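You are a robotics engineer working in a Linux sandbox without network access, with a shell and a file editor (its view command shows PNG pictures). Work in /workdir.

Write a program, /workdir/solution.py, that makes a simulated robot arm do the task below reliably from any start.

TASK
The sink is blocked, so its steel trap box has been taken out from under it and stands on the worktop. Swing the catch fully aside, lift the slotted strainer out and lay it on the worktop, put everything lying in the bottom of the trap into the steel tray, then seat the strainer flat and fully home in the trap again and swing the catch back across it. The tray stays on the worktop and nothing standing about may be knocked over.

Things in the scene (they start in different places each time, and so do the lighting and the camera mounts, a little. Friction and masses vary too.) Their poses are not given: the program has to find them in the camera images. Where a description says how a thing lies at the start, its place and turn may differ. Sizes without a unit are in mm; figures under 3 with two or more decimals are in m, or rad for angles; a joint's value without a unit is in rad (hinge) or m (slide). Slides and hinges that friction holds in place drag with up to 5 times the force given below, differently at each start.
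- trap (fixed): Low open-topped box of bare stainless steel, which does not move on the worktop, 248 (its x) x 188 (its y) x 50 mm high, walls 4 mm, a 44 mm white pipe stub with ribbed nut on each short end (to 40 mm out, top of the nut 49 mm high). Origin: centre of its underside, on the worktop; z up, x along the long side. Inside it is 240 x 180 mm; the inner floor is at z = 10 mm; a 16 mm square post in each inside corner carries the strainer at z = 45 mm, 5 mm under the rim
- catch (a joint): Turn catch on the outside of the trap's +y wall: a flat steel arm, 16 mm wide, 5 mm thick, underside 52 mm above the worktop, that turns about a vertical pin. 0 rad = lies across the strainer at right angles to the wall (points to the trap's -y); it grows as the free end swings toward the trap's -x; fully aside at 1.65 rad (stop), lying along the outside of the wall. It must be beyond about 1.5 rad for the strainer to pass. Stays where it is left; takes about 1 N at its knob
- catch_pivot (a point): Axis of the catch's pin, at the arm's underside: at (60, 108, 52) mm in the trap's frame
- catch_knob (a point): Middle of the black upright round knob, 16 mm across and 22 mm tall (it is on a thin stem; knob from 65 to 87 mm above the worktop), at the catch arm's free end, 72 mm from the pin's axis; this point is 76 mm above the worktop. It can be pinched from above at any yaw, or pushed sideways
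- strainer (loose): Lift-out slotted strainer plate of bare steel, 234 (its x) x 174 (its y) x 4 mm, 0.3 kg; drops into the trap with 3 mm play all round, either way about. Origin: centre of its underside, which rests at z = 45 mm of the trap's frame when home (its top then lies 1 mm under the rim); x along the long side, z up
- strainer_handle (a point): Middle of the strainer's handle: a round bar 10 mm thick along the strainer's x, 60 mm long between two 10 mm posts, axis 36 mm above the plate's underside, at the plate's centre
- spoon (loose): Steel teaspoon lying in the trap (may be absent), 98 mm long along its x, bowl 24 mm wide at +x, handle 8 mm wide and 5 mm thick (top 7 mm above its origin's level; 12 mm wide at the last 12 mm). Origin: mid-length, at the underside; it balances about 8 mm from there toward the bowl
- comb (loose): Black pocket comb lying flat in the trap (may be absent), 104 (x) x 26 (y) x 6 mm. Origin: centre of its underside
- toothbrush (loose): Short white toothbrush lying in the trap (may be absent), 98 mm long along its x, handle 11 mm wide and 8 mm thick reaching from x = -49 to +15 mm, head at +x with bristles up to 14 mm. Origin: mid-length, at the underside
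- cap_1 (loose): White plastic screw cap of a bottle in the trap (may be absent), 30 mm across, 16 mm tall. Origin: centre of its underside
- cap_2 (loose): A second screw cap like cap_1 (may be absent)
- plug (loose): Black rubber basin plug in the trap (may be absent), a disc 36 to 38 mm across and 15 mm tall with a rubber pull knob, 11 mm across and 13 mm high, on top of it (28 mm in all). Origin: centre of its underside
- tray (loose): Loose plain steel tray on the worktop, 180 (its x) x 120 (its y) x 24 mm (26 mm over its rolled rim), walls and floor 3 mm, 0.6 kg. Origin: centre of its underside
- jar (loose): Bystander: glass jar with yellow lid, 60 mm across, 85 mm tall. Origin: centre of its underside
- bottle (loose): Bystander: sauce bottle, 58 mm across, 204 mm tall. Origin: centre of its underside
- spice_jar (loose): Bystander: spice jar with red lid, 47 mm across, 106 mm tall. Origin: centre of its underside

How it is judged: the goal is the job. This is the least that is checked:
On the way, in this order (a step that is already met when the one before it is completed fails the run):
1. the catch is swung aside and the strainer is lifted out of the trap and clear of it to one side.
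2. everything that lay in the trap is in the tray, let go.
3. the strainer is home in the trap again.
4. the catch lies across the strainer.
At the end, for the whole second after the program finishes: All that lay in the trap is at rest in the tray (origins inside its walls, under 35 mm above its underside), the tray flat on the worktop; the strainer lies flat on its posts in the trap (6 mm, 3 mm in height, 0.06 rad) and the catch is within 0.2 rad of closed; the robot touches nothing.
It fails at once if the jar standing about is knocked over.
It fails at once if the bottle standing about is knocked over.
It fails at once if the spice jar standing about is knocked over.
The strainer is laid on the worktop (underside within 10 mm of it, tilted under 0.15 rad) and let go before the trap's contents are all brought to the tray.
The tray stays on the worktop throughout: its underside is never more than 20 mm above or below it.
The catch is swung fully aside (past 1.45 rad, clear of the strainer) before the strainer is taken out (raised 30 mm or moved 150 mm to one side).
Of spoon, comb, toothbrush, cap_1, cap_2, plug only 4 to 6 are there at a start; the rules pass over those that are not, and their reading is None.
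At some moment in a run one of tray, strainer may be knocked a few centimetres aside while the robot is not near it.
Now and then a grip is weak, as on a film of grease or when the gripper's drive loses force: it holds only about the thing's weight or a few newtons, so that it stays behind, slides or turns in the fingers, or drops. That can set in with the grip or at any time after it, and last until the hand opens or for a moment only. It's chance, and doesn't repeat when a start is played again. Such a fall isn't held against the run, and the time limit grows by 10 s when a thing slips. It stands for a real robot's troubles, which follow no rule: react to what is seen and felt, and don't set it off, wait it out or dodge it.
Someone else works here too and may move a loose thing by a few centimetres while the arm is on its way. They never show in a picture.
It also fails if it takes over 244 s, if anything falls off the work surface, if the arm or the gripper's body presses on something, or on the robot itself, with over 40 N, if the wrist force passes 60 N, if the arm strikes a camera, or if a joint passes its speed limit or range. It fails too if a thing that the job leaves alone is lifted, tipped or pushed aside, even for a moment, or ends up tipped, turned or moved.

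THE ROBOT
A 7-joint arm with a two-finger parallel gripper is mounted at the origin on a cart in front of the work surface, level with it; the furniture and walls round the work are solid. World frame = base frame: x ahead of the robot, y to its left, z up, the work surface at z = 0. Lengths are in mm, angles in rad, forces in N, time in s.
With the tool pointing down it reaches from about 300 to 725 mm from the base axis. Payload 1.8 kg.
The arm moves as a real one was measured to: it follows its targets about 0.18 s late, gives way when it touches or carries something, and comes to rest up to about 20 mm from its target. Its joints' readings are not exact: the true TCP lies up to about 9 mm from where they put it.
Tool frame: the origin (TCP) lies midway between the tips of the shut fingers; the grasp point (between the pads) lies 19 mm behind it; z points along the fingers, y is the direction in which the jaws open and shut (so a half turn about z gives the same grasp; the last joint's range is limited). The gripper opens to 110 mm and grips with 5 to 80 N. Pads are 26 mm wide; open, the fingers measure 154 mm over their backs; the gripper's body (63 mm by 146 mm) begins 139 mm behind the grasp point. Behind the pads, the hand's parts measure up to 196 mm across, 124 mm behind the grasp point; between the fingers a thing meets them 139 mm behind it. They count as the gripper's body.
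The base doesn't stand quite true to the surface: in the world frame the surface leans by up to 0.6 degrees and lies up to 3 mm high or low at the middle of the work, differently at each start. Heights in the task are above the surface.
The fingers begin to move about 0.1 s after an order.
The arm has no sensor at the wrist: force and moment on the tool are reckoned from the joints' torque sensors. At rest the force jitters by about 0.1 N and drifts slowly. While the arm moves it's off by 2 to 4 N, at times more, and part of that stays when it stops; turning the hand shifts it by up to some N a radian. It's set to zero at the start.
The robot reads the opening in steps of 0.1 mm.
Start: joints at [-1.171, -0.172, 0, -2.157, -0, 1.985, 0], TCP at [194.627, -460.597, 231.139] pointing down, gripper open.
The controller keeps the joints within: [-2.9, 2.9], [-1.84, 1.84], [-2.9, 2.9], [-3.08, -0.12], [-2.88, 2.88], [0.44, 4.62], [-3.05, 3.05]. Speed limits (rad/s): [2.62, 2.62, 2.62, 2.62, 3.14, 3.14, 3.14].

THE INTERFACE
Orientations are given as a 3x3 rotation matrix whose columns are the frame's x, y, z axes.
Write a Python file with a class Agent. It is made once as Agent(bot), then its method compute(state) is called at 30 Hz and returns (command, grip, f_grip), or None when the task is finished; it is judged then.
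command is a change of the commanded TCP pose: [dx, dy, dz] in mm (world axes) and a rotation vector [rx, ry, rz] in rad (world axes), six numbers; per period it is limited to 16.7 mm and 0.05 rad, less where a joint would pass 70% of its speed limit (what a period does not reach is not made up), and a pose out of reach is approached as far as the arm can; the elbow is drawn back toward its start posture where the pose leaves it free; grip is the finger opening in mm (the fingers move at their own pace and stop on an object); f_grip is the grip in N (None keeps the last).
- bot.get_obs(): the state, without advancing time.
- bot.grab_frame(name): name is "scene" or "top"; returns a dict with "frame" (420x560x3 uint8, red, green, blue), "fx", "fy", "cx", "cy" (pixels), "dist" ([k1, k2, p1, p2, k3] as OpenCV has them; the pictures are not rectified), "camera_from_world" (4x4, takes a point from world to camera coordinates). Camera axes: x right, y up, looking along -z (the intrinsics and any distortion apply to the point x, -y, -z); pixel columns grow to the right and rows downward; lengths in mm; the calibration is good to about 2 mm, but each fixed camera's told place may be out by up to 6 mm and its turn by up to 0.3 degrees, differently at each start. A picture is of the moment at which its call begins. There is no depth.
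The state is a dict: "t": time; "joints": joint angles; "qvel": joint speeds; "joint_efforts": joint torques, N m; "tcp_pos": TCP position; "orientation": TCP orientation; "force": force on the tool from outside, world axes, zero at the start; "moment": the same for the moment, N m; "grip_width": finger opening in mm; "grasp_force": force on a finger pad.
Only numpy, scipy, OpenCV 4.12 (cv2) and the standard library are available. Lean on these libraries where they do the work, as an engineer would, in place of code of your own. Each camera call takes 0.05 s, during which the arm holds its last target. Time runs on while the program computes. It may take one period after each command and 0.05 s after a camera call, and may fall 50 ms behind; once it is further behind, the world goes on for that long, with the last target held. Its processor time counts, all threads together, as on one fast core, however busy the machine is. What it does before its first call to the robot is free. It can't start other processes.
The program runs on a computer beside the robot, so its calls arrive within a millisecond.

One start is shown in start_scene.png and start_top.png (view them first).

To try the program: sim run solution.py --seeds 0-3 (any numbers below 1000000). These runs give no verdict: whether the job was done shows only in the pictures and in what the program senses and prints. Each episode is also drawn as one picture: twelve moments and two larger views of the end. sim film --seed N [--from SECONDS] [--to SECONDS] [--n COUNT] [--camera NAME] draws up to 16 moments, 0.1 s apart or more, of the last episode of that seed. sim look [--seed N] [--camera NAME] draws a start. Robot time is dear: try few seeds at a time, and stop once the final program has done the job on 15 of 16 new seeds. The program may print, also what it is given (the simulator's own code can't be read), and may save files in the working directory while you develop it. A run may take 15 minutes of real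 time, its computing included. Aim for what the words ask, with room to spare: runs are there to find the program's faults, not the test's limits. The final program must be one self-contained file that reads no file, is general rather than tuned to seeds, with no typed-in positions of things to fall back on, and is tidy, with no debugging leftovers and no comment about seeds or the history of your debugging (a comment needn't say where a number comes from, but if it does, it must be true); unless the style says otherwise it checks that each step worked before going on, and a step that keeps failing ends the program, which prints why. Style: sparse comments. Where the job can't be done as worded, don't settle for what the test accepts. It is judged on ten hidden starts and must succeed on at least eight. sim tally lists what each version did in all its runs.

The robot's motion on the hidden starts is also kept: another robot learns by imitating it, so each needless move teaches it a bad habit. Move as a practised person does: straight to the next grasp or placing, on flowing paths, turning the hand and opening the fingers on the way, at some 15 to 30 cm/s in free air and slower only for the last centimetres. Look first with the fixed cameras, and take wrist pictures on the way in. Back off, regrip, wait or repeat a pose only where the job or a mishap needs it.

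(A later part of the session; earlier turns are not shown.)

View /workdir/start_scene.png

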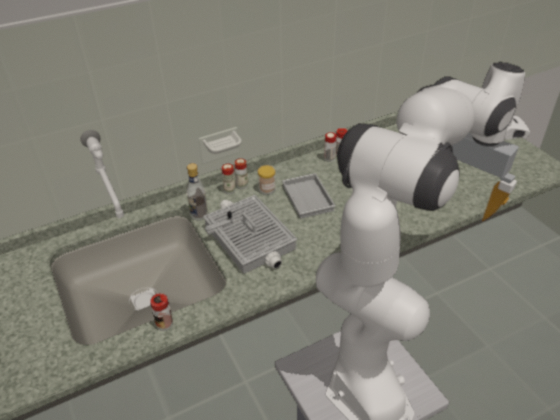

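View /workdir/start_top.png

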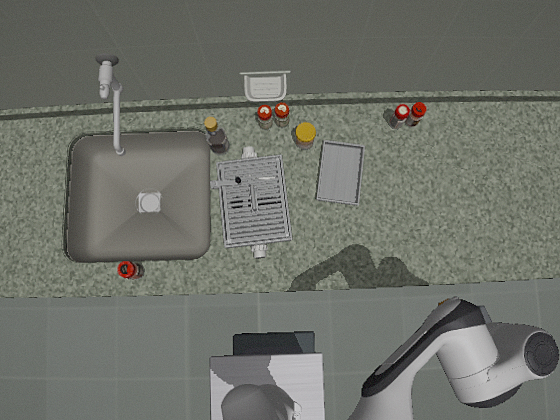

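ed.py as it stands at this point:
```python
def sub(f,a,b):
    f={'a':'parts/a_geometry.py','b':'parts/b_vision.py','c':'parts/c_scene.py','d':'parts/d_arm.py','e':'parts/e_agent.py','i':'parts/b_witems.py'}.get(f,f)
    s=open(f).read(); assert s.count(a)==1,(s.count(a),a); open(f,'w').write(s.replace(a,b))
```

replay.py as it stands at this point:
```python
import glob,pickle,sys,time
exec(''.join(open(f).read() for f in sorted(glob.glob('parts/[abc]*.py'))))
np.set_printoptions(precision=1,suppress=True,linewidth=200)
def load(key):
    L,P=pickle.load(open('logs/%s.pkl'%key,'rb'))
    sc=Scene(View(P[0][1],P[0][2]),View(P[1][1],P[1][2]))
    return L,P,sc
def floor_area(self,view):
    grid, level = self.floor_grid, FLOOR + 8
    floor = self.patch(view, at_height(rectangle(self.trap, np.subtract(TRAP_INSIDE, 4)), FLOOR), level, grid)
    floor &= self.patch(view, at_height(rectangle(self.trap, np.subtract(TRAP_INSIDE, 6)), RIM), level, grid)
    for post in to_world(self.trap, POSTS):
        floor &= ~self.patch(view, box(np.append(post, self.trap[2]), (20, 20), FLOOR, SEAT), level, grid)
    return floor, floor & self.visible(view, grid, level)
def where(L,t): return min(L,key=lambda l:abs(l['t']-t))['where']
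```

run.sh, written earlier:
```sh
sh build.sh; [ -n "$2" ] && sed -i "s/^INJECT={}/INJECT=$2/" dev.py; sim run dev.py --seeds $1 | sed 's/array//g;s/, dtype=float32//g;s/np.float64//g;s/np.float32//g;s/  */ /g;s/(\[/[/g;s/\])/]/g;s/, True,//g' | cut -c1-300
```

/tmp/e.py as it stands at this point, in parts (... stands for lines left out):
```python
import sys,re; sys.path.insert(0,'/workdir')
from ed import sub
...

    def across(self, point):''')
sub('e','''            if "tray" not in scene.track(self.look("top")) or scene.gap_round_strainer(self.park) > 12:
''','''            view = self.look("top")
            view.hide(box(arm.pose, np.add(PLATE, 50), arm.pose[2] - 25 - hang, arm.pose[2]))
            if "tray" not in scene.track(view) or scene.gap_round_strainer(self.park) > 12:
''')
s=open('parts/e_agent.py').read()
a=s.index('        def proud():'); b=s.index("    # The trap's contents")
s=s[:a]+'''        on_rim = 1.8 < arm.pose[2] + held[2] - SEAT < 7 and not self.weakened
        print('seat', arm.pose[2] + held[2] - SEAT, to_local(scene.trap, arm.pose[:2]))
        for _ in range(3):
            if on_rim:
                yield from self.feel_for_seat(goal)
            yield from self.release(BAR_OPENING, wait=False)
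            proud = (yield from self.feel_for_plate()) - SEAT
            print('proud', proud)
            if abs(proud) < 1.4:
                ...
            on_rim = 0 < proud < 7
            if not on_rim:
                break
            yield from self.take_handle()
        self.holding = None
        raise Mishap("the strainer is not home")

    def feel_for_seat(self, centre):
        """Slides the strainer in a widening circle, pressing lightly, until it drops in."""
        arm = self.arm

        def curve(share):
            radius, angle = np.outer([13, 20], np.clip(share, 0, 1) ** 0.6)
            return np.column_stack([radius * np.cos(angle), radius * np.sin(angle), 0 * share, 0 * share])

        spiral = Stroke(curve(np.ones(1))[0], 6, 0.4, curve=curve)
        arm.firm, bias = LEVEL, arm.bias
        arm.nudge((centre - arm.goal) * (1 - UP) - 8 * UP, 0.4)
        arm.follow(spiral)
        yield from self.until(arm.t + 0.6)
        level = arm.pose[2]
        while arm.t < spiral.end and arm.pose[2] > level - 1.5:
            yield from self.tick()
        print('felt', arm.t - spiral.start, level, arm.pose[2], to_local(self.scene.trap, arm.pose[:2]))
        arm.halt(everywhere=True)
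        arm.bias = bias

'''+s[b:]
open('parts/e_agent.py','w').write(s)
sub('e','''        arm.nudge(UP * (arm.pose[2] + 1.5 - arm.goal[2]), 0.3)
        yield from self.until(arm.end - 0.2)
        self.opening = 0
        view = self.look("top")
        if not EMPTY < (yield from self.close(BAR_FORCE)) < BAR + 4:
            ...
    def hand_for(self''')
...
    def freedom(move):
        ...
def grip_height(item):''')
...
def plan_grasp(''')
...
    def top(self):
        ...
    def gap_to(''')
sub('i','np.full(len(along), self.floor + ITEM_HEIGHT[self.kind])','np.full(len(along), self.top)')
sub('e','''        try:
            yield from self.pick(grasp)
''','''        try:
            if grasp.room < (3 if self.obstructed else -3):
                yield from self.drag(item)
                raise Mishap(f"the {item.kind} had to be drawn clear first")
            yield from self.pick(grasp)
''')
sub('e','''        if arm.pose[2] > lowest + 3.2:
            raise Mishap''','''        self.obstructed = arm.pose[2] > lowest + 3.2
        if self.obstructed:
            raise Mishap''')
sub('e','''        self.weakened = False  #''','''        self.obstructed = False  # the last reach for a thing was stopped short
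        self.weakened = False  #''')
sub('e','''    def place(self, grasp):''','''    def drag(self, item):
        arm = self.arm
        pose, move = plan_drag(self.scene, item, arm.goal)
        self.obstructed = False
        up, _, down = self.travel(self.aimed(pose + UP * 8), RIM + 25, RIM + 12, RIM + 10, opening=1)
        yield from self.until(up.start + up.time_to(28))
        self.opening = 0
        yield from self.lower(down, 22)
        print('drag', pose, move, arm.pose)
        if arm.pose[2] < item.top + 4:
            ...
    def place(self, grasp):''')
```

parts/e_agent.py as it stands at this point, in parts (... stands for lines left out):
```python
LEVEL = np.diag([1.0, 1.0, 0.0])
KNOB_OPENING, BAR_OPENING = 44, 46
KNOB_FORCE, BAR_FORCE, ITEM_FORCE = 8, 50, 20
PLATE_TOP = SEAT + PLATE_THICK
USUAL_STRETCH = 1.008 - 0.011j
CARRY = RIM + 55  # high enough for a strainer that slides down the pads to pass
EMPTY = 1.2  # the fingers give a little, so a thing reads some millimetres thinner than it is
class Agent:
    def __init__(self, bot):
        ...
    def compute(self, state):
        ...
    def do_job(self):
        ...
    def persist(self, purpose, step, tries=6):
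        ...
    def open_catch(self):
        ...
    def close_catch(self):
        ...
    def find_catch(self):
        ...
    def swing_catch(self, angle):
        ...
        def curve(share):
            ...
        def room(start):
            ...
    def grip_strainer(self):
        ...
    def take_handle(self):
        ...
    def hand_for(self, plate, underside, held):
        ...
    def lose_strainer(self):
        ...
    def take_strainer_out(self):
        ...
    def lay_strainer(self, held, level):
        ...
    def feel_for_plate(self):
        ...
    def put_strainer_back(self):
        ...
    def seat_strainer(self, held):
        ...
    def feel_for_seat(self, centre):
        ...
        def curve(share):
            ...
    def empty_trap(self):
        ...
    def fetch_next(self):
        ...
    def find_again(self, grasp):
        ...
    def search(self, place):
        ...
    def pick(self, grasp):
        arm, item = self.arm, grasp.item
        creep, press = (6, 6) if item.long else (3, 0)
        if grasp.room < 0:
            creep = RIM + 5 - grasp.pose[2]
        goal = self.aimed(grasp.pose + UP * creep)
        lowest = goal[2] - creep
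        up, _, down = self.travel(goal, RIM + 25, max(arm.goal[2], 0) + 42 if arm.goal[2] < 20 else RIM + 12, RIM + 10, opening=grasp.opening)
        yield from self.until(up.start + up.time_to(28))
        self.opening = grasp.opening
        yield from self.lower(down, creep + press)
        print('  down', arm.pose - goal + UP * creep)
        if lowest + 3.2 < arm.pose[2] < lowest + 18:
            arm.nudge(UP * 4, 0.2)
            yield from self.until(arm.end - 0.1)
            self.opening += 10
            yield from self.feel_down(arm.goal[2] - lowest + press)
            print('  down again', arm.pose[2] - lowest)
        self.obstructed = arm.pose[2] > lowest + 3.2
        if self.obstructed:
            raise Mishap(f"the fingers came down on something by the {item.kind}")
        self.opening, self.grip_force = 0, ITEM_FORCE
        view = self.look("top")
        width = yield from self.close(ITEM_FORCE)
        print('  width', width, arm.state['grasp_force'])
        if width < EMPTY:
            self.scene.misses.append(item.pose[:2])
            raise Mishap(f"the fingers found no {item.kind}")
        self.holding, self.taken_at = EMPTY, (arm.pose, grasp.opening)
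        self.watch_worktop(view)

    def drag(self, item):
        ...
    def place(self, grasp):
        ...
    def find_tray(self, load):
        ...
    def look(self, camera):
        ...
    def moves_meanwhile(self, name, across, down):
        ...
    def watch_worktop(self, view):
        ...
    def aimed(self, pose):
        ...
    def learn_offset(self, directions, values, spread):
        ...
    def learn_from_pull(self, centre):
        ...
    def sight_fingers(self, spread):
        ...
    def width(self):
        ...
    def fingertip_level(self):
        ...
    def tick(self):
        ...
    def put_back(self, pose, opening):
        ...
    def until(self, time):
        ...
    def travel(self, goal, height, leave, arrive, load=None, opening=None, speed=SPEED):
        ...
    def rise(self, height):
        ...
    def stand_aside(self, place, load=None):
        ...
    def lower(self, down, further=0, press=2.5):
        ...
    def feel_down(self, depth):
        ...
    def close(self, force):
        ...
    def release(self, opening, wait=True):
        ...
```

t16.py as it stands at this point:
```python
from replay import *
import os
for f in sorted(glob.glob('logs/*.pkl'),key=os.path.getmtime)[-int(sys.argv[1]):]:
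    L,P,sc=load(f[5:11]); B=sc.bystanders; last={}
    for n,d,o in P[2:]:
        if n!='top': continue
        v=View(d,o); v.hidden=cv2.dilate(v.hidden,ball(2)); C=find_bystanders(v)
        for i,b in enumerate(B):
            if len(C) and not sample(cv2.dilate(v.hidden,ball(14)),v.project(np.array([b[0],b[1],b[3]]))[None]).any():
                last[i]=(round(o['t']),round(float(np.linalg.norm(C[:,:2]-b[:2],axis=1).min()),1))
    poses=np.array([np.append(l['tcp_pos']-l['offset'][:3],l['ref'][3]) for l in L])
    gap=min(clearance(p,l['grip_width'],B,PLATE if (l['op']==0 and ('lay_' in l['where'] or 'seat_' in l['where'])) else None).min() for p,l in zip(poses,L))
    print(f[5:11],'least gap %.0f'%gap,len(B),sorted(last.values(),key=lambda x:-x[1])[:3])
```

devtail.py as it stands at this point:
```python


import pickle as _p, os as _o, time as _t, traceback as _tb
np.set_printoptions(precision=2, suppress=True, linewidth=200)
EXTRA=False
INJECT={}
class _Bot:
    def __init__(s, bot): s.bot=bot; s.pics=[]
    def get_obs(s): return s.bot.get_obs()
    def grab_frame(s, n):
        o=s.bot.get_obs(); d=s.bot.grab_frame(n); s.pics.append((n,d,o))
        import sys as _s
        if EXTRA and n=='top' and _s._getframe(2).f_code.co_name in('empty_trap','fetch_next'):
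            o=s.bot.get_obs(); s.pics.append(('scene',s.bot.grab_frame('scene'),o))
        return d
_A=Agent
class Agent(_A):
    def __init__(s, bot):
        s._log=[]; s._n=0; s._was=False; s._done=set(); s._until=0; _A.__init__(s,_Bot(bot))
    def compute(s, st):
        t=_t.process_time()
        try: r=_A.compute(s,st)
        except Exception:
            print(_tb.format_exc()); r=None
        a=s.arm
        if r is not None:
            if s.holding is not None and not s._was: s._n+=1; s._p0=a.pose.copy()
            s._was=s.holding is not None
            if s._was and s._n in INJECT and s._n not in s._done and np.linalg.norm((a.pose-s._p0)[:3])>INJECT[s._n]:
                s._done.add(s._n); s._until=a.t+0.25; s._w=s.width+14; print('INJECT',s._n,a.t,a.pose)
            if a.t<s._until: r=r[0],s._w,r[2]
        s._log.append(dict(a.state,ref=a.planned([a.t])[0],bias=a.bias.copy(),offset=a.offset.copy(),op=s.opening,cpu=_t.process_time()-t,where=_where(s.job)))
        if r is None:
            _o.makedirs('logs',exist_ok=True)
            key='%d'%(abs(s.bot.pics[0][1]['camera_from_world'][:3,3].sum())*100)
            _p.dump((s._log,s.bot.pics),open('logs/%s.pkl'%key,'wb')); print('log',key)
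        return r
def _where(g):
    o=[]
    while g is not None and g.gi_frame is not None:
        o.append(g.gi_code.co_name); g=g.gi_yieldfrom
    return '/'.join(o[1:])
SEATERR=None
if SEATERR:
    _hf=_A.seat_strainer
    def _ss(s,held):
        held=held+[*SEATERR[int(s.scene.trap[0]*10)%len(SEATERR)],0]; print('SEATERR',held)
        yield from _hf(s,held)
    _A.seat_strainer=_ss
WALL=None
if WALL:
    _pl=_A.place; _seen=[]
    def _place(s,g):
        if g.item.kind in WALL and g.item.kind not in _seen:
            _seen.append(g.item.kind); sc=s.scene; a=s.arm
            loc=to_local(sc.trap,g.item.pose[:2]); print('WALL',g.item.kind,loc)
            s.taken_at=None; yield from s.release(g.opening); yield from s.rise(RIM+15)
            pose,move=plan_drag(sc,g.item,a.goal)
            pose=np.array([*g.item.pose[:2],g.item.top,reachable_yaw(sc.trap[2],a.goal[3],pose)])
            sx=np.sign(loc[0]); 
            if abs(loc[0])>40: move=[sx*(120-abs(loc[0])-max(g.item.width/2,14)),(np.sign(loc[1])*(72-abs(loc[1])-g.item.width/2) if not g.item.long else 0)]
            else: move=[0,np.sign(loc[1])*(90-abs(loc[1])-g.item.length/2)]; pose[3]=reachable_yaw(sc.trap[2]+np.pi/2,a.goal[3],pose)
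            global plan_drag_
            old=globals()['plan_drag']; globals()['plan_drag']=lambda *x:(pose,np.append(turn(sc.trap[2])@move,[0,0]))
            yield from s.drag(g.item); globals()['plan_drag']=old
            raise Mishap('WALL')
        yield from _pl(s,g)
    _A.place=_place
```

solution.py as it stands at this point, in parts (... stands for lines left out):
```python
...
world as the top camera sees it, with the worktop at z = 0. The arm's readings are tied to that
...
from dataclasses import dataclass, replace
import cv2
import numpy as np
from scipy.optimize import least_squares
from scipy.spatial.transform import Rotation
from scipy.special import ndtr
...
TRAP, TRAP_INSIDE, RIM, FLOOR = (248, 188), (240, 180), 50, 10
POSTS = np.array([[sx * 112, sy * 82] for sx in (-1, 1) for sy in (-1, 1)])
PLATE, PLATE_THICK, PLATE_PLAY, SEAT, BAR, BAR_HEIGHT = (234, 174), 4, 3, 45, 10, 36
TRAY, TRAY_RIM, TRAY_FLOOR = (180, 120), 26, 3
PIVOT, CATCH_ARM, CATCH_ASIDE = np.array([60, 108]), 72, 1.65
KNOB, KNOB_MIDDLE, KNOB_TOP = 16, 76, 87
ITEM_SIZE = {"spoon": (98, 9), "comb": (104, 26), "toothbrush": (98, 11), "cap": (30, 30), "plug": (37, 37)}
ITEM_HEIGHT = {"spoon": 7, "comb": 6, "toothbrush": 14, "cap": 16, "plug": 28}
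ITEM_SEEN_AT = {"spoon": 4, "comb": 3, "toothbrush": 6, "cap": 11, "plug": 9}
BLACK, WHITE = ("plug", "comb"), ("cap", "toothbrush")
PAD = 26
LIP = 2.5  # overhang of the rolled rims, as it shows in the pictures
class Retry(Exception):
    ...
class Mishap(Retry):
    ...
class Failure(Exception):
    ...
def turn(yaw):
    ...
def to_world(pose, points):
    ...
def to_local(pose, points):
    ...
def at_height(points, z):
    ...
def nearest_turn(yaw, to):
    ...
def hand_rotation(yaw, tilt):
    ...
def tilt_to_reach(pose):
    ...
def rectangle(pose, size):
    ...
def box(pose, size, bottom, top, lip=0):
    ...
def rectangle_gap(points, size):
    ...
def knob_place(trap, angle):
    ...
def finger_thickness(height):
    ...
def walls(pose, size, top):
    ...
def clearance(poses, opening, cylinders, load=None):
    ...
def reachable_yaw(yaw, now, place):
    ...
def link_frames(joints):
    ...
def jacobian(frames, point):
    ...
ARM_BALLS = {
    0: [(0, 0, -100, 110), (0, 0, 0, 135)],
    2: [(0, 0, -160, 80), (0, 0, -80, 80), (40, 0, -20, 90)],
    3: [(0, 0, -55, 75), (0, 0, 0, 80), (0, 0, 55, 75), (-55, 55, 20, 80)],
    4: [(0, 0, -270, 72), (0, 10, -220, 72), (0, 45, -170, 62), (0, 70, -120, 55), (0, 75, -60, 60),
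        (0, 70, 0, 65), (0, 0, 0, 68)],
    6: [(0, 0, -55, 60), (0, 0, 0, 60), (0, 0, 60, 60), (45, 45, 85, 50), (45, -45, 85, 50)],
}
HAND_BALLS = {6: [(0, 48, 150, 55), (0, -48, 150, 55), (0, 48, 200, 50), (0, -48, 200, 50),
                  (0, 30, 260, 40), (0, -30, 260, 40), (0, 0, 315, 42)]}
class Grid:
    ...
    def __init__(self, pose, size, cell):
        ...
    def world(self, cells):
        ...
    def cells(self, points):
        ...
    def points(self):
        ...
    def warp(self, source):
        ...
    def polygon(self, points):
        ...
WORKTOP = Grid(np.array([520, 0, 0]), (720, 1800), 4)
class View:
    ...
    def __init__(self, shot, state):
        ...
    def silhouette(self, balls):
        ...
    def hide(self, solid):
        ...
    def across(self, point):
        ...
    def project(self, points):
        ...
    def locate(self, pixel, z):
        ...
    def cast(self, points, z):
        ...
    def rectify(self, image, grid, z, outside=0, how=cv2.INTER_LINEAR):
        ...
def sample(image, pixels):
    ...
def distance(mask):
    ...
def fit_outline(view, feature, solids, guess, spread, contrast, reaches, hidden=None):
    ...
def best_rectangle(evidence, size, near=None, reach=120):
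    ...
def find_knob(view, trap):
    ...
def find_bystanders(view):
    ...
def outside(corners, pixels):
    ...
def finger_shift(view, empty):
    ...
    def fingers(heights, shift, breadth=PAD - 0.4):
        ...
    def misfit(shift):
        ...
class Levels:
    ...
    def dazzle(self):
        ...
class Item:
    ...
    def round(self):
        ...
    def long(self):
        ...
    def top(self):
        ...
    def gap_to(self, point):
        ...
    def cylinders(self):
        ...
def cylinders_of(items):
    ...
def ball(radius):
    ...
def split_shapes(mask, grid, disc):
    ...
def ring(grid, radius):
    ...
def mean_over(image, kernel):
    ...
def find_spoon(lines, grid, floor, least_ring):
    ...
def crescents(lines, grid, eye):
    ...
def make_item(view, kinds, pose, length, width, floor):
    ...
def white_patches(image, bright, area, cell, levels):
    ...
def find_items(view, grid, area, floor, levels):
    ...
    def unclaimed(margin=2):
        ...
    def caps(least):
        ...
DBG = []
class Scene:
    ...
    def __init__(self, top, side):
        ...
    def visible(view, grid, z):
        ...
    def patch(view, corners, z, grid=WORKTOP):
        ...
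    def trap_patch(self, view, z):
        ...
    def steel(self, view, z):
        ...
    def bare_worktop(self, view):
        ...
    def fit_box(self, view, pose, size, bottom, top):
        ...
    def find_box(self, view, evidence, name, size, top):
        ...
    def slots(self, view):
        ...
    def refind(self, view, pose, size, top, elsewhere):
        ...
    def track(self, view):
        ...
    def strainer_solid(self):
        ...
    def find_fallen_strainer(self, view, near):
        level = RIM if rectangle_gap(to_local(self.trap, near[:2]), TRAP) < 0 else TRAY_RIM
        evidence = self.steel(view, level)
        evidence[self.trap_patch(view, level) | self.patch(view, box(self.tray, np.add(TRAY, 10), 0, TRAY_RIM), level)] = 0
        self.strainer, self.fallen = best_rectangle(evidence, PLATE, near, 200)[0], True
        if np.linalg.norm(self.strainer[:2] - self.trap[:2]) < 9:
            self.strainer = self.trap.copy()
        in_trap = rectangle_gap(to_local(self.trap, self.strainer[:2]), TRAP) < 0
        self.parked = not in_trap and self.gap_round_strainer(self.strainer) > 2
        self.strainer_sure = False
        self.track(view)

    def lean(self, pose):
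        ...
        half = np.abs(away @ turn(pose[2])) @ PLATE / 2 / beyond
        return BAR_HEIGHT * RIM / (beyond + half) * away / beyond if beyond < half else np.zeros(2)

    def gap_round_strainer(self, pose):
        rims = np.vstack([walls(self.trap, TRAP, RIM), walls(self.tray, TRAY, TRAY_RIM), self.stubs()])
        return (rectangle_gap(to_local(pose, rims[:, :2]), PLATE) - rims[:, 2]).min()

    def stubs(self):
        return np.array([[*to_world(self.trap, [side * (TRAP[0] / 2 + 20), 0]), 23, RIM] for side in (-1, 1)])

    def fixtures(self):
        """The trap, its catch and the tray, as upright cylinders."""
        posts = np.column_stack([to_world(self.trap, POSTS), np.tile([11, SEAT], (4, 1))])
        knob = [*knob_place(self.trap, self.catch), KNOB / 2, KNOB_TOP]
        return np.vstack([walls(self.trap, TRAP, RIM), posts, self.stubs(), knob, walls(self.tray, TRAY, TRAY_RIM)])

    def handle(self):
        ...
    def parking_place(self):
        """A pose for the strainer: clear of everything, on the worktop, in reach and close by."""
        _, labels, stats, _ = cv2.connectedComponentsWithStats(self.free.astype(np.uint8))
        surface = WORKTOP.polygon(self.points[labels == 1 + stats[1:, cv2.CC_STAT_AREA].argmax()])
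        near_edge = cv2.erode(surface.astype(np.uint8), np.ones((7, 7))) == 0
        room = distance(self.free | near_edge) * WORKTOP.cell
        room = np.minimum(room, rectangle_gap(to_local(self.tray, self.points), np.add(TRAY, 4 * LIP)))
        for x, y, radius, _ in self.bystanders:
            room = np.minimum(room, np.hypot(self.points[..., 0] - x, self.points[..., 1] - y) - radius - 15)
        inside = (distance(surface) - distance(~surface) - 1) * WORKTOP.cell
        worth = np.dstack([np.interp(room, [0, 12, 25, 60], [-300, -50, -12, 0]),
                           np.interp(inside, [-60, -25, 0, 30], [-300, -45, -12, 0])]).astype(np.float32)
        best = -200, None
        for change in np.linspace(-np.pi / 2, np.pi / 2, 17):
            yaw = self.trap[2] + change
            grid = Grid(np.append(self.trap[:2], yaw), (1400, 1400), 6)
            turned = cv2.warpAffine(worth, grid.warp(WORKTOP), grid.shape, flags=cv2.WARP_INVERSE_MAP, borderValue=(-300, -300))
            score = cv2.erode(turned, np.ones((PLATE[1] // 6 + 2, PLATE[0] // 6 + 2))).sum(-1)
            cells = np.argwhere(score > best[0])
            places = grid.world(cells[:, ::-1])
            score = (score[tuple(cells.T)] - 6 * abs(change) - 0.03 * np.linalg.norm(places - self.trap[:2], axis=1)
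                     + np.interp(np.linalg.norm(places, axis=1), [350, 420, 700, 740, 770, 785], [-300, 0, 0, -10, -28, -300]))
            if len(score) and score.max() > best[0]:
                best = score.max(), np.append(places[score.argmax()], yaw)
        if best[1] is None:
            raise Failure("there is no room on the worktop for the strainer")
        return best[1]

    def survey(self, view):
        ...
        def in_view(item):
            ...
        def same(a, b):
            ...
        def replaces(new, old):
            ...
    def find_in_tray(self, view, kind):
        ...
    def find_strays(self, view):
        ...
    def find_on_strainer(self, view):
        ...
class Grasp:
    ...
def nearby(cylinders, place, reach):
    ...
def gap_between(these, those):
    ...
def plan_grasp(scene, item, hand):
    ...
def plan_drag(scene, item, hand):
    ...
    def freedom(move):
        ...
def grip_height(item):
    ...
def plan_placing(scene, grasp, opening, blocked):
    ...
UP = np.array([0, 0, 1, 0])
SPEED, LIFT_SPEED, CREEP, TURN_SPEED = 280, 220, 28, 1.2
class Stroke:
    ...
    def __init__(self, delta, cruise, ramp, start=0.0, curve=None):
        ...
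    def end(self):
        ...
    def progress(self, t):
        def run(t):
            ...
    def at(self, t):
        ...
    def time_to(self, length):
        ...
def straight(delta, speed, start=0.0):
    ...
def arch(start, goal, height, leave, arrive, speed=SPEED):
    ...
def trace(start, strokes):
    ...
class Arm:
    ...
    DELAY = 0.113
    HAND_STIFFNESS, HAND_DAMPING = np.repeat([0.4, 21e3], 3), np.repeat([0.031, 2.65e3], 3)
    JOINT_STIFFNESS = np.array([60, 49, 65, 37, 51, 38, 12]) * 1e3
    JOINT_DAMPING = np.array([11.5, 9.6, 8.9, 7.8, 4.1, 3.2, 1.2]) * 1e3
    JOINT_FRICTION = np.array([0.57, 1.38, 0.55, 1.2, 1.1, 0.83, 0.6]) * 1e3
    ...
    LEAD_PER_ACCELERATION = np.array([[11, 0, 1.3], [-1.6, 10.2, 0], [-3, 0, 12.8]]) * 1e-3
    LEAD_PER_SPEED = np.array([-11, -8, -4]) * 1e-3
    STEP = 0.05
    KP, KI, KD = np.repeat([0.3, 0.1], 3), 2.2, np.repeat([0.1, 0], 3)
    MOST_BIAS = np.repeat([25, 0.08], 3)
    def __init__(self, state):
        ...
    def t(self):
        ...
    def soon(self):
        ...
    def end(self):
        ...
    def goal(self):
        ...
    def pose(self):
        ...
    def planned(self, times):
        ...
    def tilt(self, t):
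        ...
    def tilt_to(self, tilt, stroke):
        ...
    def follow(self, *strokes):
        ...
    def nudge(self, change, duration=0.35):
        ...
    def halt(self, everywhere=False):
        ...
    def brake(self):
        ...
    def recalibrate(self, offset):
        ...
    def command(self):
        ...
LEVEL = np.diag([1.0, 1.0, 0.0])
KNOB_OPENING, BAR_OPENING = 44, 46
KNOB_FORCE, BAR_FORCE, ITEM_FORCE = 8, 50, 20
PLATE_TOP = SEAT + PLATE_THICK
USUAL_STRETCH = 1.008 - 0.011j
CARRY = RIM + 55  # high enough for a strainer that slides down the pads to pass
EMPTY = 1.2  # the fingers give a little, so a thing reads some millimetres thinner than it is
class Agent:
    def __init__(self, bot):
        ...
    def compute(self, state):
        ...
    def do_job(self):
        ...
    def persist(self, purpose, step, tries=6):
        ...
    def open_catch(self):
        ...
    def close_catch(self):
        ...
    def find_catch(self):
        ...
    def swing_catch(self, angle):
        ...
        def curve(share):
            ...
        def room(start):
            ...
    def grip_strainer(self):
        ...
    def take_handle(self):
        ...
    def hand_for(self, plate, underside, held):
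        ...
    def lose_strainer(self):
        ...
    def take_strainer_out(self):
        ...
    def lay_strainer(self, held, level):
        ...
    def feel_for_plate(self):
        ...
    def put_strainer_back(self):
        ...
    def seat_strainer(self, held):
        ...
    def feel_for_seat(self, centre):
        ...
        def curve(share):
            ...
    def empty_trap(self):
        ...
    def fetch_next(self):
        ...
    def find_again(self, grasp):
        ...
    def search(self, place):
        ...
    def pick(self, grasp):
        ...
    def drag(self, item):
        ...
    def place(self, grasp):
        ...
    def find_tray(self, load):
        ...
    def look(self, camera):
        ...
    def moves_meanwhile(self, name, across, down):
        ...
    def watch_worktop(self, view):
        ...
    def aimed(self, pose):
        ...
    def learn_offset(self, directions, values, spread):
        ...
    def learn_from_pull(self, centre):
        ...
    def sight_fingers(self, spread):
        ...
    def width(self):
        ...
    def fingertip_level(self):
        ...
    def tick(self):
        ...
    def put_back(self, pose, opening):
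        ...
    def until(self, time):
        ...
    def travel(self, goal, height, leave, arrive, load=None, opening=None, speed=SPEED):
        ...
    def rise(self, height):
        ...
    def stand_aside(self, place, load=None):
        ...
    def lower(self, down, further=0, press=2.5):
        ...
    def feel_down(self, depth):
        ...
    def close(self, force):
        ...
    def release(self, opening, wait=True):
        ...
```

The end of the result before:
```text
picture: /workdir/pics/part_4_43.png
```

```bash
cd /workdir && python3 -c "
import cv2,numpy as np
i=cv2.imread('pics/part_4_43.png'); print(i.shape)
h,w=225,300
n=i.shape[1]//w
c=[cv2.resize(i[(k//n)*h+60:(k//n)*h+170,(k%n)*w+90:(k%n)*w+210],None,fx=4,fy=4,interpolation=cv2.INTER_CUBIC) for k in range(8)]
cv2.imwrite('/tmp/a.png',np.vstack([np.hstack(c[:4]),np.hstack(c[4:])]))"
```

View /tmp/a.png

```text
(900, 1200, 3)
```

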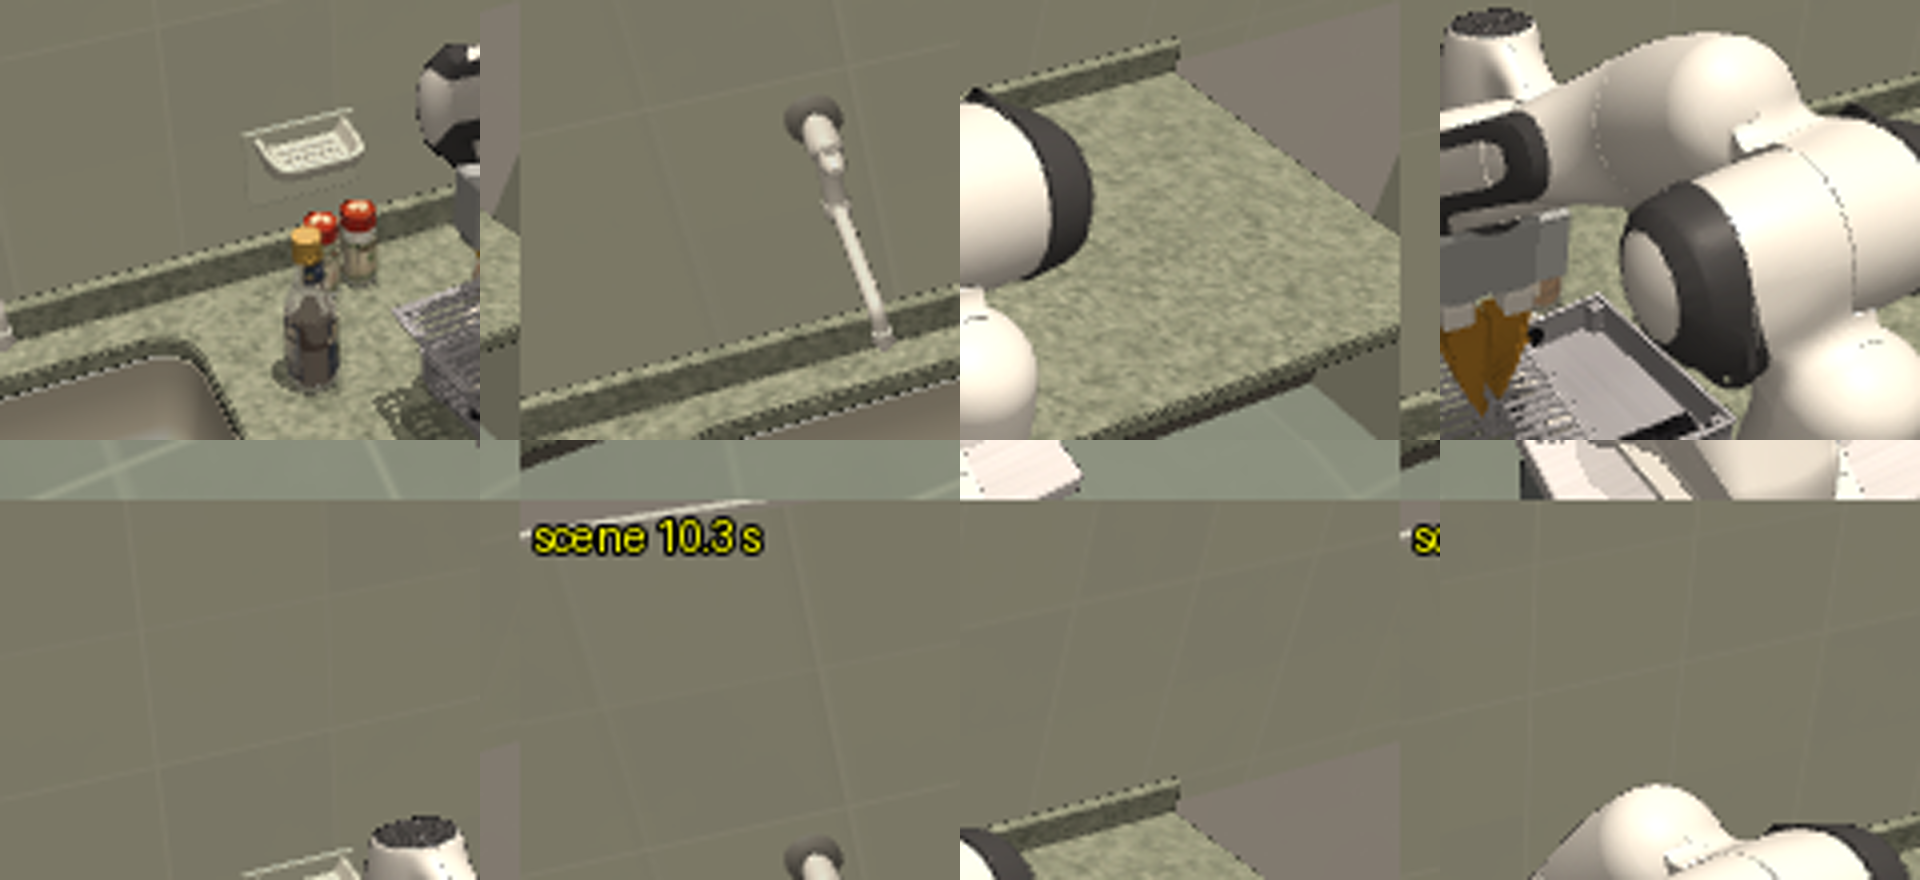

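```bash
cd /workdir && python3 -c "
import cv2,numpy as np
i=cv2.imread('pics/part_4_43.png')
h,w=300,400
c=[cv2.resize(i[(k//3)*h+100:(k//3)*h+230,(k%3)*w+130:(k%3)*w+270],None,fx=3.4,fy=3.4,interpolation=cv2.INTER_CUBIC) for k in range(1,9)]
cv2.imwrite('/tmp/a.png',np.vstack([np.hstack(c[:4]),np.hstack(c[4:])]))"
```

View /tmp/a.png

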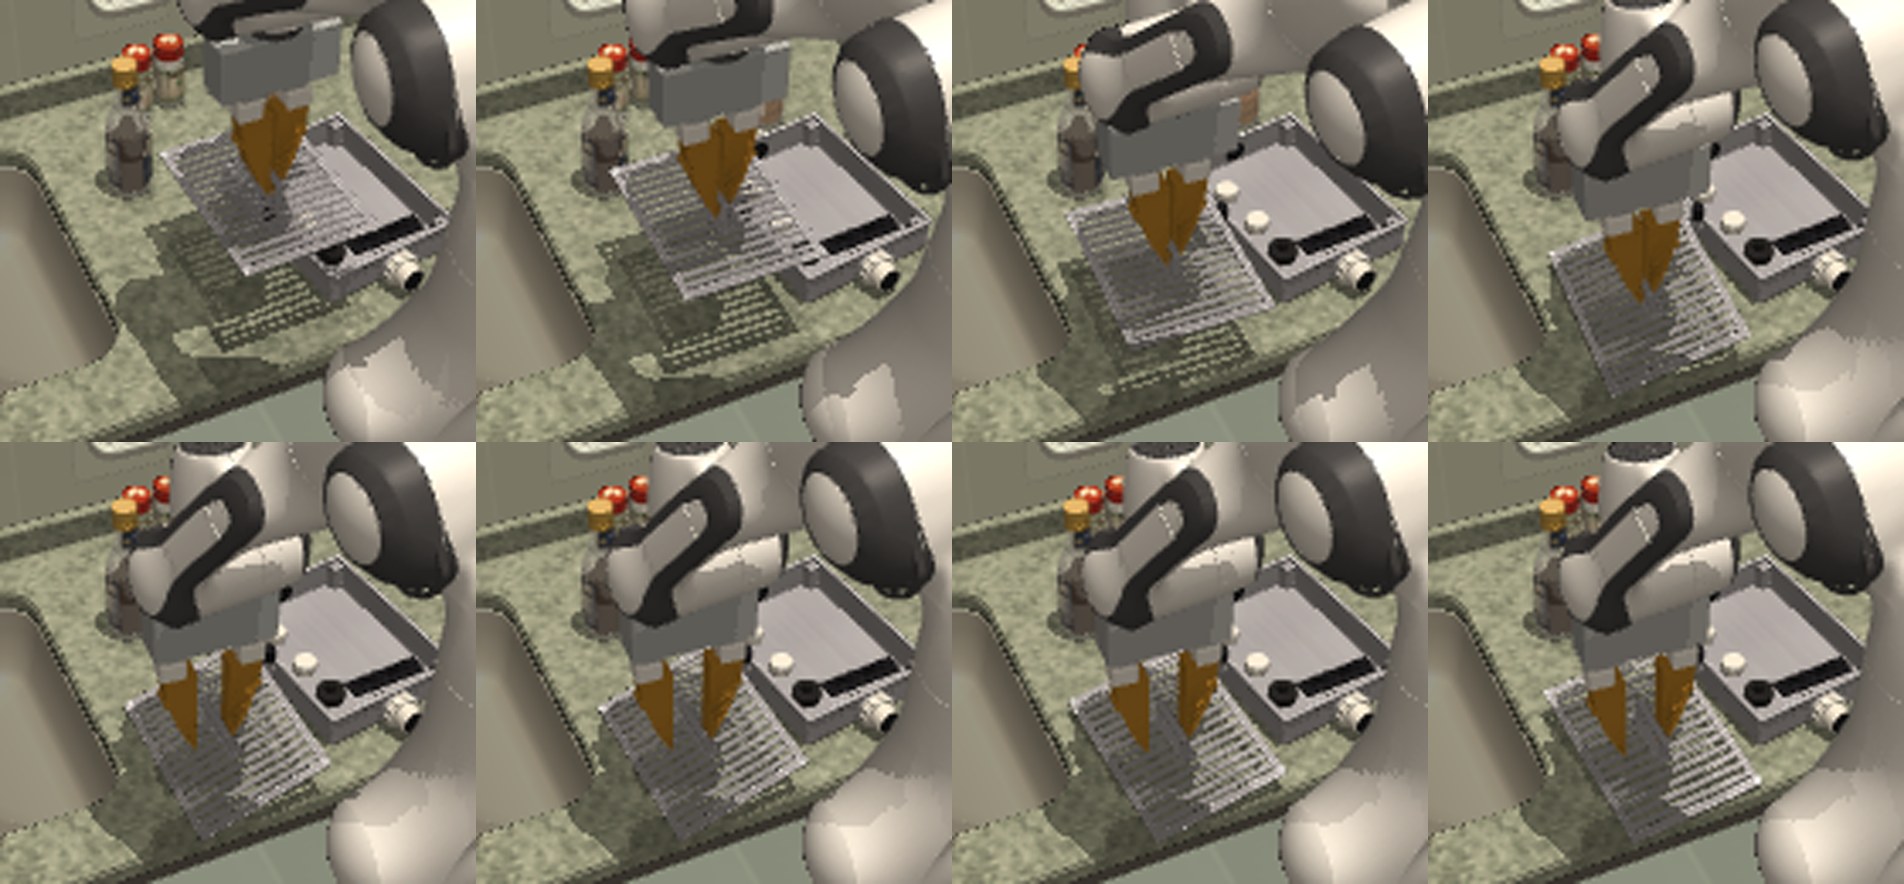

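```bash
cd /workdir && cat > /tmp/e.py <<'E'
import sys,re; sys.path.insert(0,'/workdir')
from ed import sub
sub('c','''        evidence = self.steel(view, level)
        evidence[self.trap_patch''','''        evidence = np.minimum(self.steel(view, level), self.free)
        evidence[self.trap_patch''')
sub('c','''walls(self.tray, TRAY, TRAY_RIM), self.stubs()])
''','''walls(self.tray, TRAY, TRAY_RIM), self.fittings(CATCH_ASIDE)])
''')
sub('c','''    def stubs(self):
        return np.array([[*to_world(self.trap, [side * (TRAP[0] / 2 + 20), 0]), 23, RIM] for side in (-1, 1)])
''','''    def fittings(self, catch):
        """The pipe stubs and the catch at that angle, as upright cylinders."""
        stubs = [[*to_world(self.trap, [side * (TRAP[0] / 2 + 20), 0]), 23, RIM] for side in (-1, 1)]
        pivot, knob = to_world(self.trap, PIVOT), knob_place(self.trap, catch)
        arm = [[*point, 8, RIM + 7] for point in np.linspace(pivot, knob, 7)]
        return np.array([*stubs, *arm, [*pivot, 14, RIM + 12], [*knob, KNOB / 2, KNOB_TOP]])
''')
sub('c','''        knob = [*knob_place(self.trap, self.catch), KNOB / 2, KNOB_TOP]
        return np.vstack([walls(self.trap, TRAP, RIM), posts, self.stubs(), knob, walls(self.tray, TRAY, TRAY_RIM)])
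''','''        return np.vstack([walls(self.trap, TRAP, RIM), posts, self.fittings(self.catch), walls(self.tray, TRAY, TRAY_RIM)])
''')
sub('c','''        room = np.minimum(room, rectangle_gap(to_local(self.tray, self.points), np.add(TRAY, 4 * LIP)))
        for x, y, radius, _ in self.bystanders:
            room = np.minimum(room, np.hypot(self.points[..., 0] - x, self.points[..., 1] - y) - radius - 15)
''','''        for pose, size in (self.tray, TRAY), (self.trap, TRAP):
            room = np.minimum(room, rectangle_gap(to_local(pose, self.points), np.add(size, 4 * LIP)))
        for x, y, radius, _ in np.vstack([self.bystanders + [0, 0, 15, 0], self.fittings(CATCH_ASIDE)]):
            room = np.minimum(room, np.hypot(self.points[..., 0] - x, self.points[..., 1] - y) - radius)
''')
s=open('parts/e_agent.py').read()
a=s.index('    def feel_for_seat('); b=s.index("    # The trap's contents")
s=s[:a]+'''    def slide_in(self, centre):
        """Presses the strainer lightly and slides it there and back along a diagonal, so that its edges drop in."""
        arm = self.arm
        arm.firm, bias = LEVEL, arm.bias
        arm.nudge(-8 * UP, 0.3)
        for shift, duration in (5, 1.2), (-5, 1.5), (0, 0.5):
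            arm.nudge(np.append(to_world(centre, [shift, shift]) - arm.goal[:2], [0, 0]), 0.4)
            yield from self.until(arm.t + duration)
            print('slid', to_local(self.scene.trap, arm.pose[:2]), arm.pose[2], arm.state['force'])
            arm.bias = bias
        arm.halt(everywhere=True)

'''+s[b:]
open('parts/e_agent.py','w').write(s)
sub('e','self.feel_for_seat(goal)','self.slide_in(goal)')
sub('e','on_rim = 1.8 <','on_rim = 1.5 <')
sub('e','''            if abs(proud) < 1.4:''','''            if -3 < proud < 1:''')
sub('e','''        if lowest + 3.2 < arm.pose[2] < lowest + 18:''','''        highest = lowest + (3.2 if item.long else 7)
        if highest < arm.pose[2] < lowest + 18:''')
sub('e','arm.pose[2] > lowest + 3.2','arm.pose[2] > highest')
sub('e','item.top + 4','item.top + 9')
sub('e','self.aimed(pose + UP * 8)','self.aimed(pose + UP * 10)')
sub('e','yield from self.lower(down, 22)\n','yield from self.lower(down, 24)\n')
E
python3 /tmp/e.py; cat > t20.py <<'E'
from replay import *
import os
for f in sorted(glob.glob('logs/*.pkl'),key=os.path.getmtime)[-45:]:
    try: L,P,sc=load(f[5:-4])
    except Exception as e: print(f,e); continue
    t=time.process_time(); p=sc.parking_place(); t=time.process_time()-t
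    print(f[5:-4],to_local(sc.trap,p[:2]).round(),'r %.0f gap %.0f by %.0f t %.2f'%(np.hypot(*p[:2]),sc.gap_round_strainer(p),(rectangle_gap(to_local(p,sc.bystanders[:,:2]),PLATE)-sc.bystanders[:,2]).min(),t))
E
python3 t20.py
sed -i 's/^SEATERR=None/SEATERR=[(0,5.5),(5,-5),(-4.5,1),(-5,-5),(2,-6)]/' devtail.py;  sh run.sh 41,42,43 | grep -v '^ width\|^ placed\|^ knob\|^ touch\|^ stretch\|^ items\|^ grasp\|^ down'; sed -i 's/^SEATERR=\[.*/SEATERR=None/;s/^WALL=(.*/WALL=None/' devtail.py
```

```text
192971 [  -3. -519.] r 740 gap 61 by 189 t 0.11
188910 [ -16. -406.] r 740 gap 43 by 199 t 0.10
190869 [-123. -480.] r 717 gap 68 by 206 t 0.09
192479 [  39. -489.] r 740 gap 47 by 202 t 0.06
191857 [  27. -423.] r 726 gap 65 by 188 t 0.06
195166 [ -97. -534.] r 765 gap 36 by 228 t 0.06
190734 [ 104. -259.] r 754 gap 15 by 28 t 0.07
192640 [-129. -219.] r 522 gap 36 by 50 t 0.06
191548 [ -39. -495.] r 709 gap 67 by 183 t 0.07
197806 [ -63. -237.] r 528 gap 49 by 60 t 0.09
189518 [-120. -430.] r 731 gap 58 by 219 t 0.09
190789 [ -69. -441.] r 738 gap 44 by 208 t 0.10
198313 [ -52. -555.] r 707 gap 68 by 180 t 0.06
195273 [  -3. -501.] r 736 gap 67 by 206 t 0.10
189697 [-123. -519.] r 766 gap 33 by 229 t 0.10
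192665 [  69. -513.] r 739 gap 33 by 192 t 0.09
195658 [ -21. -231.] r 584 gap 47 by 63 t 0.09
194932 [ -15. -513.] r 728 gap 68 by 196 t 0.10
188634 [  43. -600.] r 701 gap 40 by 208 t 0.09
192418 [ -42. -594.] r 741 gap 54 by 194 t 0.09
190071 [-165. -543.] r 767 gap 30 by 248 t 0.10
190605 [   8. -564.] r 709 gap 62 by 206 t 0.10
192749 [-198. -490.] r 745 gap 35 by 241 t 0.11
191631 [ -93. -459.] r 722 gap 67 by 208 t 0.07
195037 [ -44. -491.] r 769 gap 33 by 233 t 0.10
199849 [  21. -573.] r 714 gap 60 by 184 t 0.09
195696 [ -51. -207.] r 538 gap 21 by 36 t 0.11
196630 [  -3. -219.] r 519 gap 36 by 54 t 0.11
193741 [ -98. -448.] r 744 gap 37 by 231 t 0.10
191627 [ -75. -471.] r 720 gap 65 by 192 t 0.10
198421 [-189. -549.] r 768 gap 34 by 236 t 0.09
192989 [-154. -450.] r 769 gap 29 by 264 t 0.11
193873 [-174. -458.] r 698 gap 71 by 192 t 0.07
seed 41: ran (228.48 s, 0.53 s of it while the program computed)
 peaks (forces smoothed over 0.04 s; joint_speed as a share of its limit): {'wrist_N': 11.84, 'joint_speed': 0.42}; upsets: ['tray was moved 15 mm at 1.8 s']
 printed:
 bar 6.063000000000001 [-1.89 -0. -5.65] [ 9.12 -6.35 5.64 0. ] [0. 0.]
 tray moved [ 592.65 -262.86 0.6 ] True
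 laid 5.198885122620403
 bar 6.063000000000001 [-1.62 -0. -5.45] [ 9.12 -6.35 5.64 0. ] [0. 0.]
 SEATERR [-6.12 1. -5.45]
 seat 2.200374592524753 [ 8.24 -1.12]
 slid [11.32 2.29] 50.64313280585121 [ 0.67 -4.3 0.13]
 slid [ 9.94 -2.24] 51.08041817435651 [ 7.82 4.56 -2.48]
 slid [10.56 -1.84] 50.87207568492343 [ 3.67 -2.37 -2.72]
 proud -13.77681373473871
 fallen [595.23 -27. 0.13] [595.23 -27. 0.13] False
 52.8 s, while trying to seat the strainer: the strainer is not home
 bar 6.204000000000001 [-0.92 -0. -5.11] [ 9.12 -6.35 5.64 0. ] [0. 0.]
 laid 5.129162591641268
 felt plate 5.798816182298262
 strainer moved [ 489.19 -515.9 -0.07] True
 bar 6.063000000000001 [-0.88 -0. -5.1 ] [ 9.12 -6.35 5.64 0. ] [0. 0.]
 SEATERR [-5.38 1. -5.1 ]
 seat 2.6145664441357823 [ 7.94 -0.97]
 slid [10.23 2.32] 52.896192312171465 [-0.3 -4.95 0.56]
 slid [ 4.37 -1.75] 52.74481566366579 [2.9 5.08 2.35]
 slid [ 4.44 -1.46] 52.83188316984793 [ 0.24 -0.64 1.22]
 proud 2.555693660012807
 slid [10.29 2.98] 54.474916415525385 [-0.74 -4.51 2.15]
 slid [ 2.36 -1.72] 54.306394326738925 [2.24 4.53 2.4 ]
 slid [ 3.2 -1.3] 54.39336786979419 [-0.39 -1.8 1.97]
 proud 2.5707537239509435
 slid [10.62 3.6 ] 54.6635345923616 [ 0.11 -3.77 0.31]
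 slid [ 2.32 -1.77] 54.50674444590207 [2.55 3.06 2.28]
 slid [ 3.11 -1.35] 54.5920911644191 [-0.9 -1.96 2.64]
 proud 2.5634421043365023
 fallen [595.23 -27. 0.13] [595.23 -27. 0.13] False
 87.9 s, while trying to seat the strainer: the strainer is not home
 bar 6.063000000000001 [-0.57 -0. -5. ] [ 9.12 -6.35 5.64 0. ] [0. 0.]
 laid 4.873691619797441
 felt plate 4.960304951942447
 strainer moved [ 485.65 -515.86 -0.07] True
 bar 2.8200000000000003 [-1.12 -0. -5.57] [ 9.12 -6.35 5.64 0. ] [0. 0.]
 SEATERR [-5.62 1. -5.57]
 seat 4.136338262899805 [ 4.77 -1.5 ]
 slid [11.08 2.76] 52.52024515420797 [-1.05 -3.57 0.37]
 slid [ 2.89 -1.82] 52.33590380509003 [1.29 5.75 0.08]
 slid [ 4.02 -1.47] 52.4715213822695 [-1.22 -0.12 -0.67]
 proud 1.8952055191547998
 slid [10.82 2.84] 55.37074758667433 [ 0.08 -4.59 1.35]
 slid [ 2.74 -1.8 ] 55.139213270306016 [2.6 3.1 1.99]
 slid [ 3.66 -1.35] 55.248736852740905 [-1.62 -2.98 1.95]
 proud 1.9128367962002386
 slid [10.69 3.61] 55.067803646041384 [ 0.68 -4.22 1.72]
 slid [ 2.55 -1.85] 54.88175785614949 [2.95 3.06 2.12]
 slid [ 3.43 -1.36] 54.980635547573854 [-1.12 -2.69 2.6 ]
 proud 1.9126266342730673
 fallen [595.23 -27. 0.13] [595.23 -27. 0.13] False
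 122.4 s, while trying to seat the strainer: the strainer is not home
 bar 2.9610000000000003 [-0.66 -0. -5.43] [ 9.12 -6.35 5.64 0. ] [0. 0.]
 laid 3.8267886227561565
 felt plate 4.559048214545443
 strainer moved [ 487.04 -518.73 -0.06] True
 bar 2.8200000000000003 [-0.73 -0. -5.47] [ 9.12 -6.35 5.64 0. ] [0. 0.]
 SEATERR [-5.23 1. -5.47]
 seat 4.441959089613867 [ 4.32 -1.39]
 slid [10.71 2.79] 52.567364382406964 [-1.82 -3.92 -0.14]
 slid [ 2.42 -1.84] 52.37092383618425 [2.57 4.17 0.71]
 slid [ 3.54 -1.47] 52.49107051381789 [-1. -1.35 0.12]
 proud 1.8801711739247224
 slid [10.48 2.68] 55.429636427005306 [-0.13 -4.25 1.79]
 slid [ 2.36 -1.8 ] 55.19629594439495 [2.12 3.96 2.93]
 slid [ 3.32 -1.34] 55.30063131240345 [-1.46 -2.1 2.77]
 proud 1.884327604788126
 slid [10.29 3.61] 54.99379516643785 [-0.43 -4.41 2.02]
 slid [ 2.19 -1.83] 54.80949236431513 [2.2 3.3 2.49]
 slid [ 3.05 -1.37] 54.9152217660106 [-1.34 -1.28 3.51]
 proud 1.891171702662632
 fallen [595.23 -27. 0.13] [595.23 -27. 0.13] False
 157.1 s, while trying to seat the strainer: the strainer is not home
 bar 2.9610000000000003 [-0.66 -0. -5.42] [ 9.12 -6.35 5.64 0. ] [0. 0.]
 laid 3.80549446894611
 felt plate 4.348566471039129
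 strainer moved [ 486.74 -519.09 -0.06] True
 bar 2.8200000000000003 [-0.66 -0. -5.47] [ 9.12 -6.35 5.64 0. ] [0. 0.]
 SEATERR [-5.16 1. -5.47]
 seat 4.507098174162628 [ 4.22 -1.37]
 slid [10.58 2.8 ] 52.51540938260402 [-0.82 -4.56 -0.01]
 slid [ 2.42 -1.84] 52.35498112265027 [ 0.18 4.6 -0.39]
 slid [ 3.61 -1.49] 52.4736352252026 [-1.69 -1.48 -0.41]
 proud 1.9009725897278287
 slid [10.37 2.9 ] 55.27805736337355 [-0.42 -4.27 2.32]
 slid [ 2.16 -1.81] 55.097914212357566 [1.29 4.03 3.04]
 slid [ 3.18 -1.36] 55.19102669839458 [-0.39 -1.28 3.17]
 proud 1.872788423638184
 slid [10.26 3.64] 54.96814248832597 [-0.17 -3.95 2.4 ]
 slid [ 2.08 -1.84] 54.75607711097838 [0.52 2.91 2.46]
 slid [ 2.97 -1.34] 54.861969302593124 [-2.19 -2.25 2.36]
 proud 1.9025090742150752
 fallen [595.23 -27. 0.13] [595.23 -27. 0.13] False
 191.9 s, while trying to seat the strainer: the strainer is not home
 bar 2.9610000000000003 [-0.64 -0. -5.4 ] [ 9.12 -6.35 5.64 0. ] [0. 0.]
 laid 3.852847994961291
 felt plate 4.4434055253206
 strainer moved [ 486.91 -518.99 -0.06] True
 bar 2.8200000000000003 [-0.69 -0. -5.45] [ 9.12 -6.35 5.64 0. ] [0. 0.]
 SEATERR [-5.19 1. -5.45]
 seat 1.807746136940537 [ 7.29 -0.88]
 slid [10.04 2.27] 52.50169554201827 [-0.38 -4.26 1.43]
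 slid [ 4.18 -1.85] 52.35294176491773 [2.33 4.78 1.42]
 slid [ 4.2 -1.46] 52.48093785260697 [-0.44 -1.43 1.24]
 proud 1.9400462495292174
 slid [10.19 2.95] 54.06880375942623 [ 0.18 -4.98 0.67]
 slid [ 2.14 -1.79] 53.89438229754306 [1.6 3.08 1.21]
 slid [ 3.03 -1.33] 53.985838566317625 [-1.82 -1.88 1.26]
 proud 1.8708340143884925
 slid [10.27 3.66] 54.26769008118879 [-0.08 -4.24 0.73]
 slid [ 2.14 -1.85] 54.07693165970879 [2.42 2.97 2.56]
 slid [ 2.84 -1.36] 54.15587654916713 [-1.22 -2.21 2.48]
 proud 1.8509253496072517
 fallen [595.23 -27. 0.13] [595.23 -27. 0.13] False
 226.9 s, while trying to seat the strainer: the strainer is not home
 Stopped: could not seat the strainer: the strainer is not home
 log 193873
seed 42: ran (41.1 s, 0.2 s of it while the program computed)
 peaks (forces smoothed over 0.04 s; joint_speed as a share of its limit): {'wrist_N': 12.13, 'joint_speed': 0.64}; upsets: ['tray knocked at 30.3 s']
 printed:
 bar 6.063000000000001 [-1.13 -0. -6.2 ] [ 4.72 -0.2 6.8 0. ] [0. 0.]
 laid -1.5146360207418974
 strainer moved [ 483.82 -644.85 -0.12] True
 tray moved [ 684.23 -516.49 -0.52] True
 36.5 s, while trying to seat the strainer: the hand was held up
 37.7 s, while trying to seat the strainer: the hand was held up
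 38.0 s, while trying to seat the strainer: the hand was held up
 38.1 s, while trying to seat the strainer: the hand was held up
 39.0 s, while trying to seat the strainer: the hand was held up
 39.8 s, while trying to seat the strainer: the hand was held up
 Stopped: could not seat the strainer: the hand was held up
 log 198421
seed 43: ran (52.53 s, 0.27 s of it while the program computed)
 peaks (forces smoothed over 0.04 s; joint_speed as a share of its limit): {'wrist_N': 7.88, 'joint_speed': 0.48}; upsets: ['strainer knocked at 28.6 s']
 printed:
 bar 6.063000000000001 [-1.05 -0. -5.6 ] [ 3.2 -6.34 6.71 0. ] [0. 0.]
 laid 6.18899949182979
 strainer moved [ 447.62 -633.48 -0.06] True
 strainer moved [ 491.38 -646.94 -0.06] True
 drag [ 431.48 -238.28 38. -2.95] [19.8 19.8 0. 0. ] [ 429.23 -236.53 25.56 -2.94]
 dragged [ 449.52 -216.85 21.02 -2.94]
 38.0 s, while trying to bring a thing to the tray: the plug had to be drawn clear first
 bar 2.9610000000000003 [ -4.09 4.27 -10.99] [ 3.2 -6.34 6.71 0. ] [-0.17 -0.14]
 SEATERR [ -2.09 -1.73 -10.99]
 seat -3.192115274742413 [2.85 0.01]
 proud -2.179002778101207
 log 192989
seed 41 drawn, picture: /workdir/pics/film_75_41.png
seed 42 drawn, picture: /workdir/pics/film_75_42.png
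seed 43 drawn, picture: /workdir/pics/film_75_43.png
3 run
```

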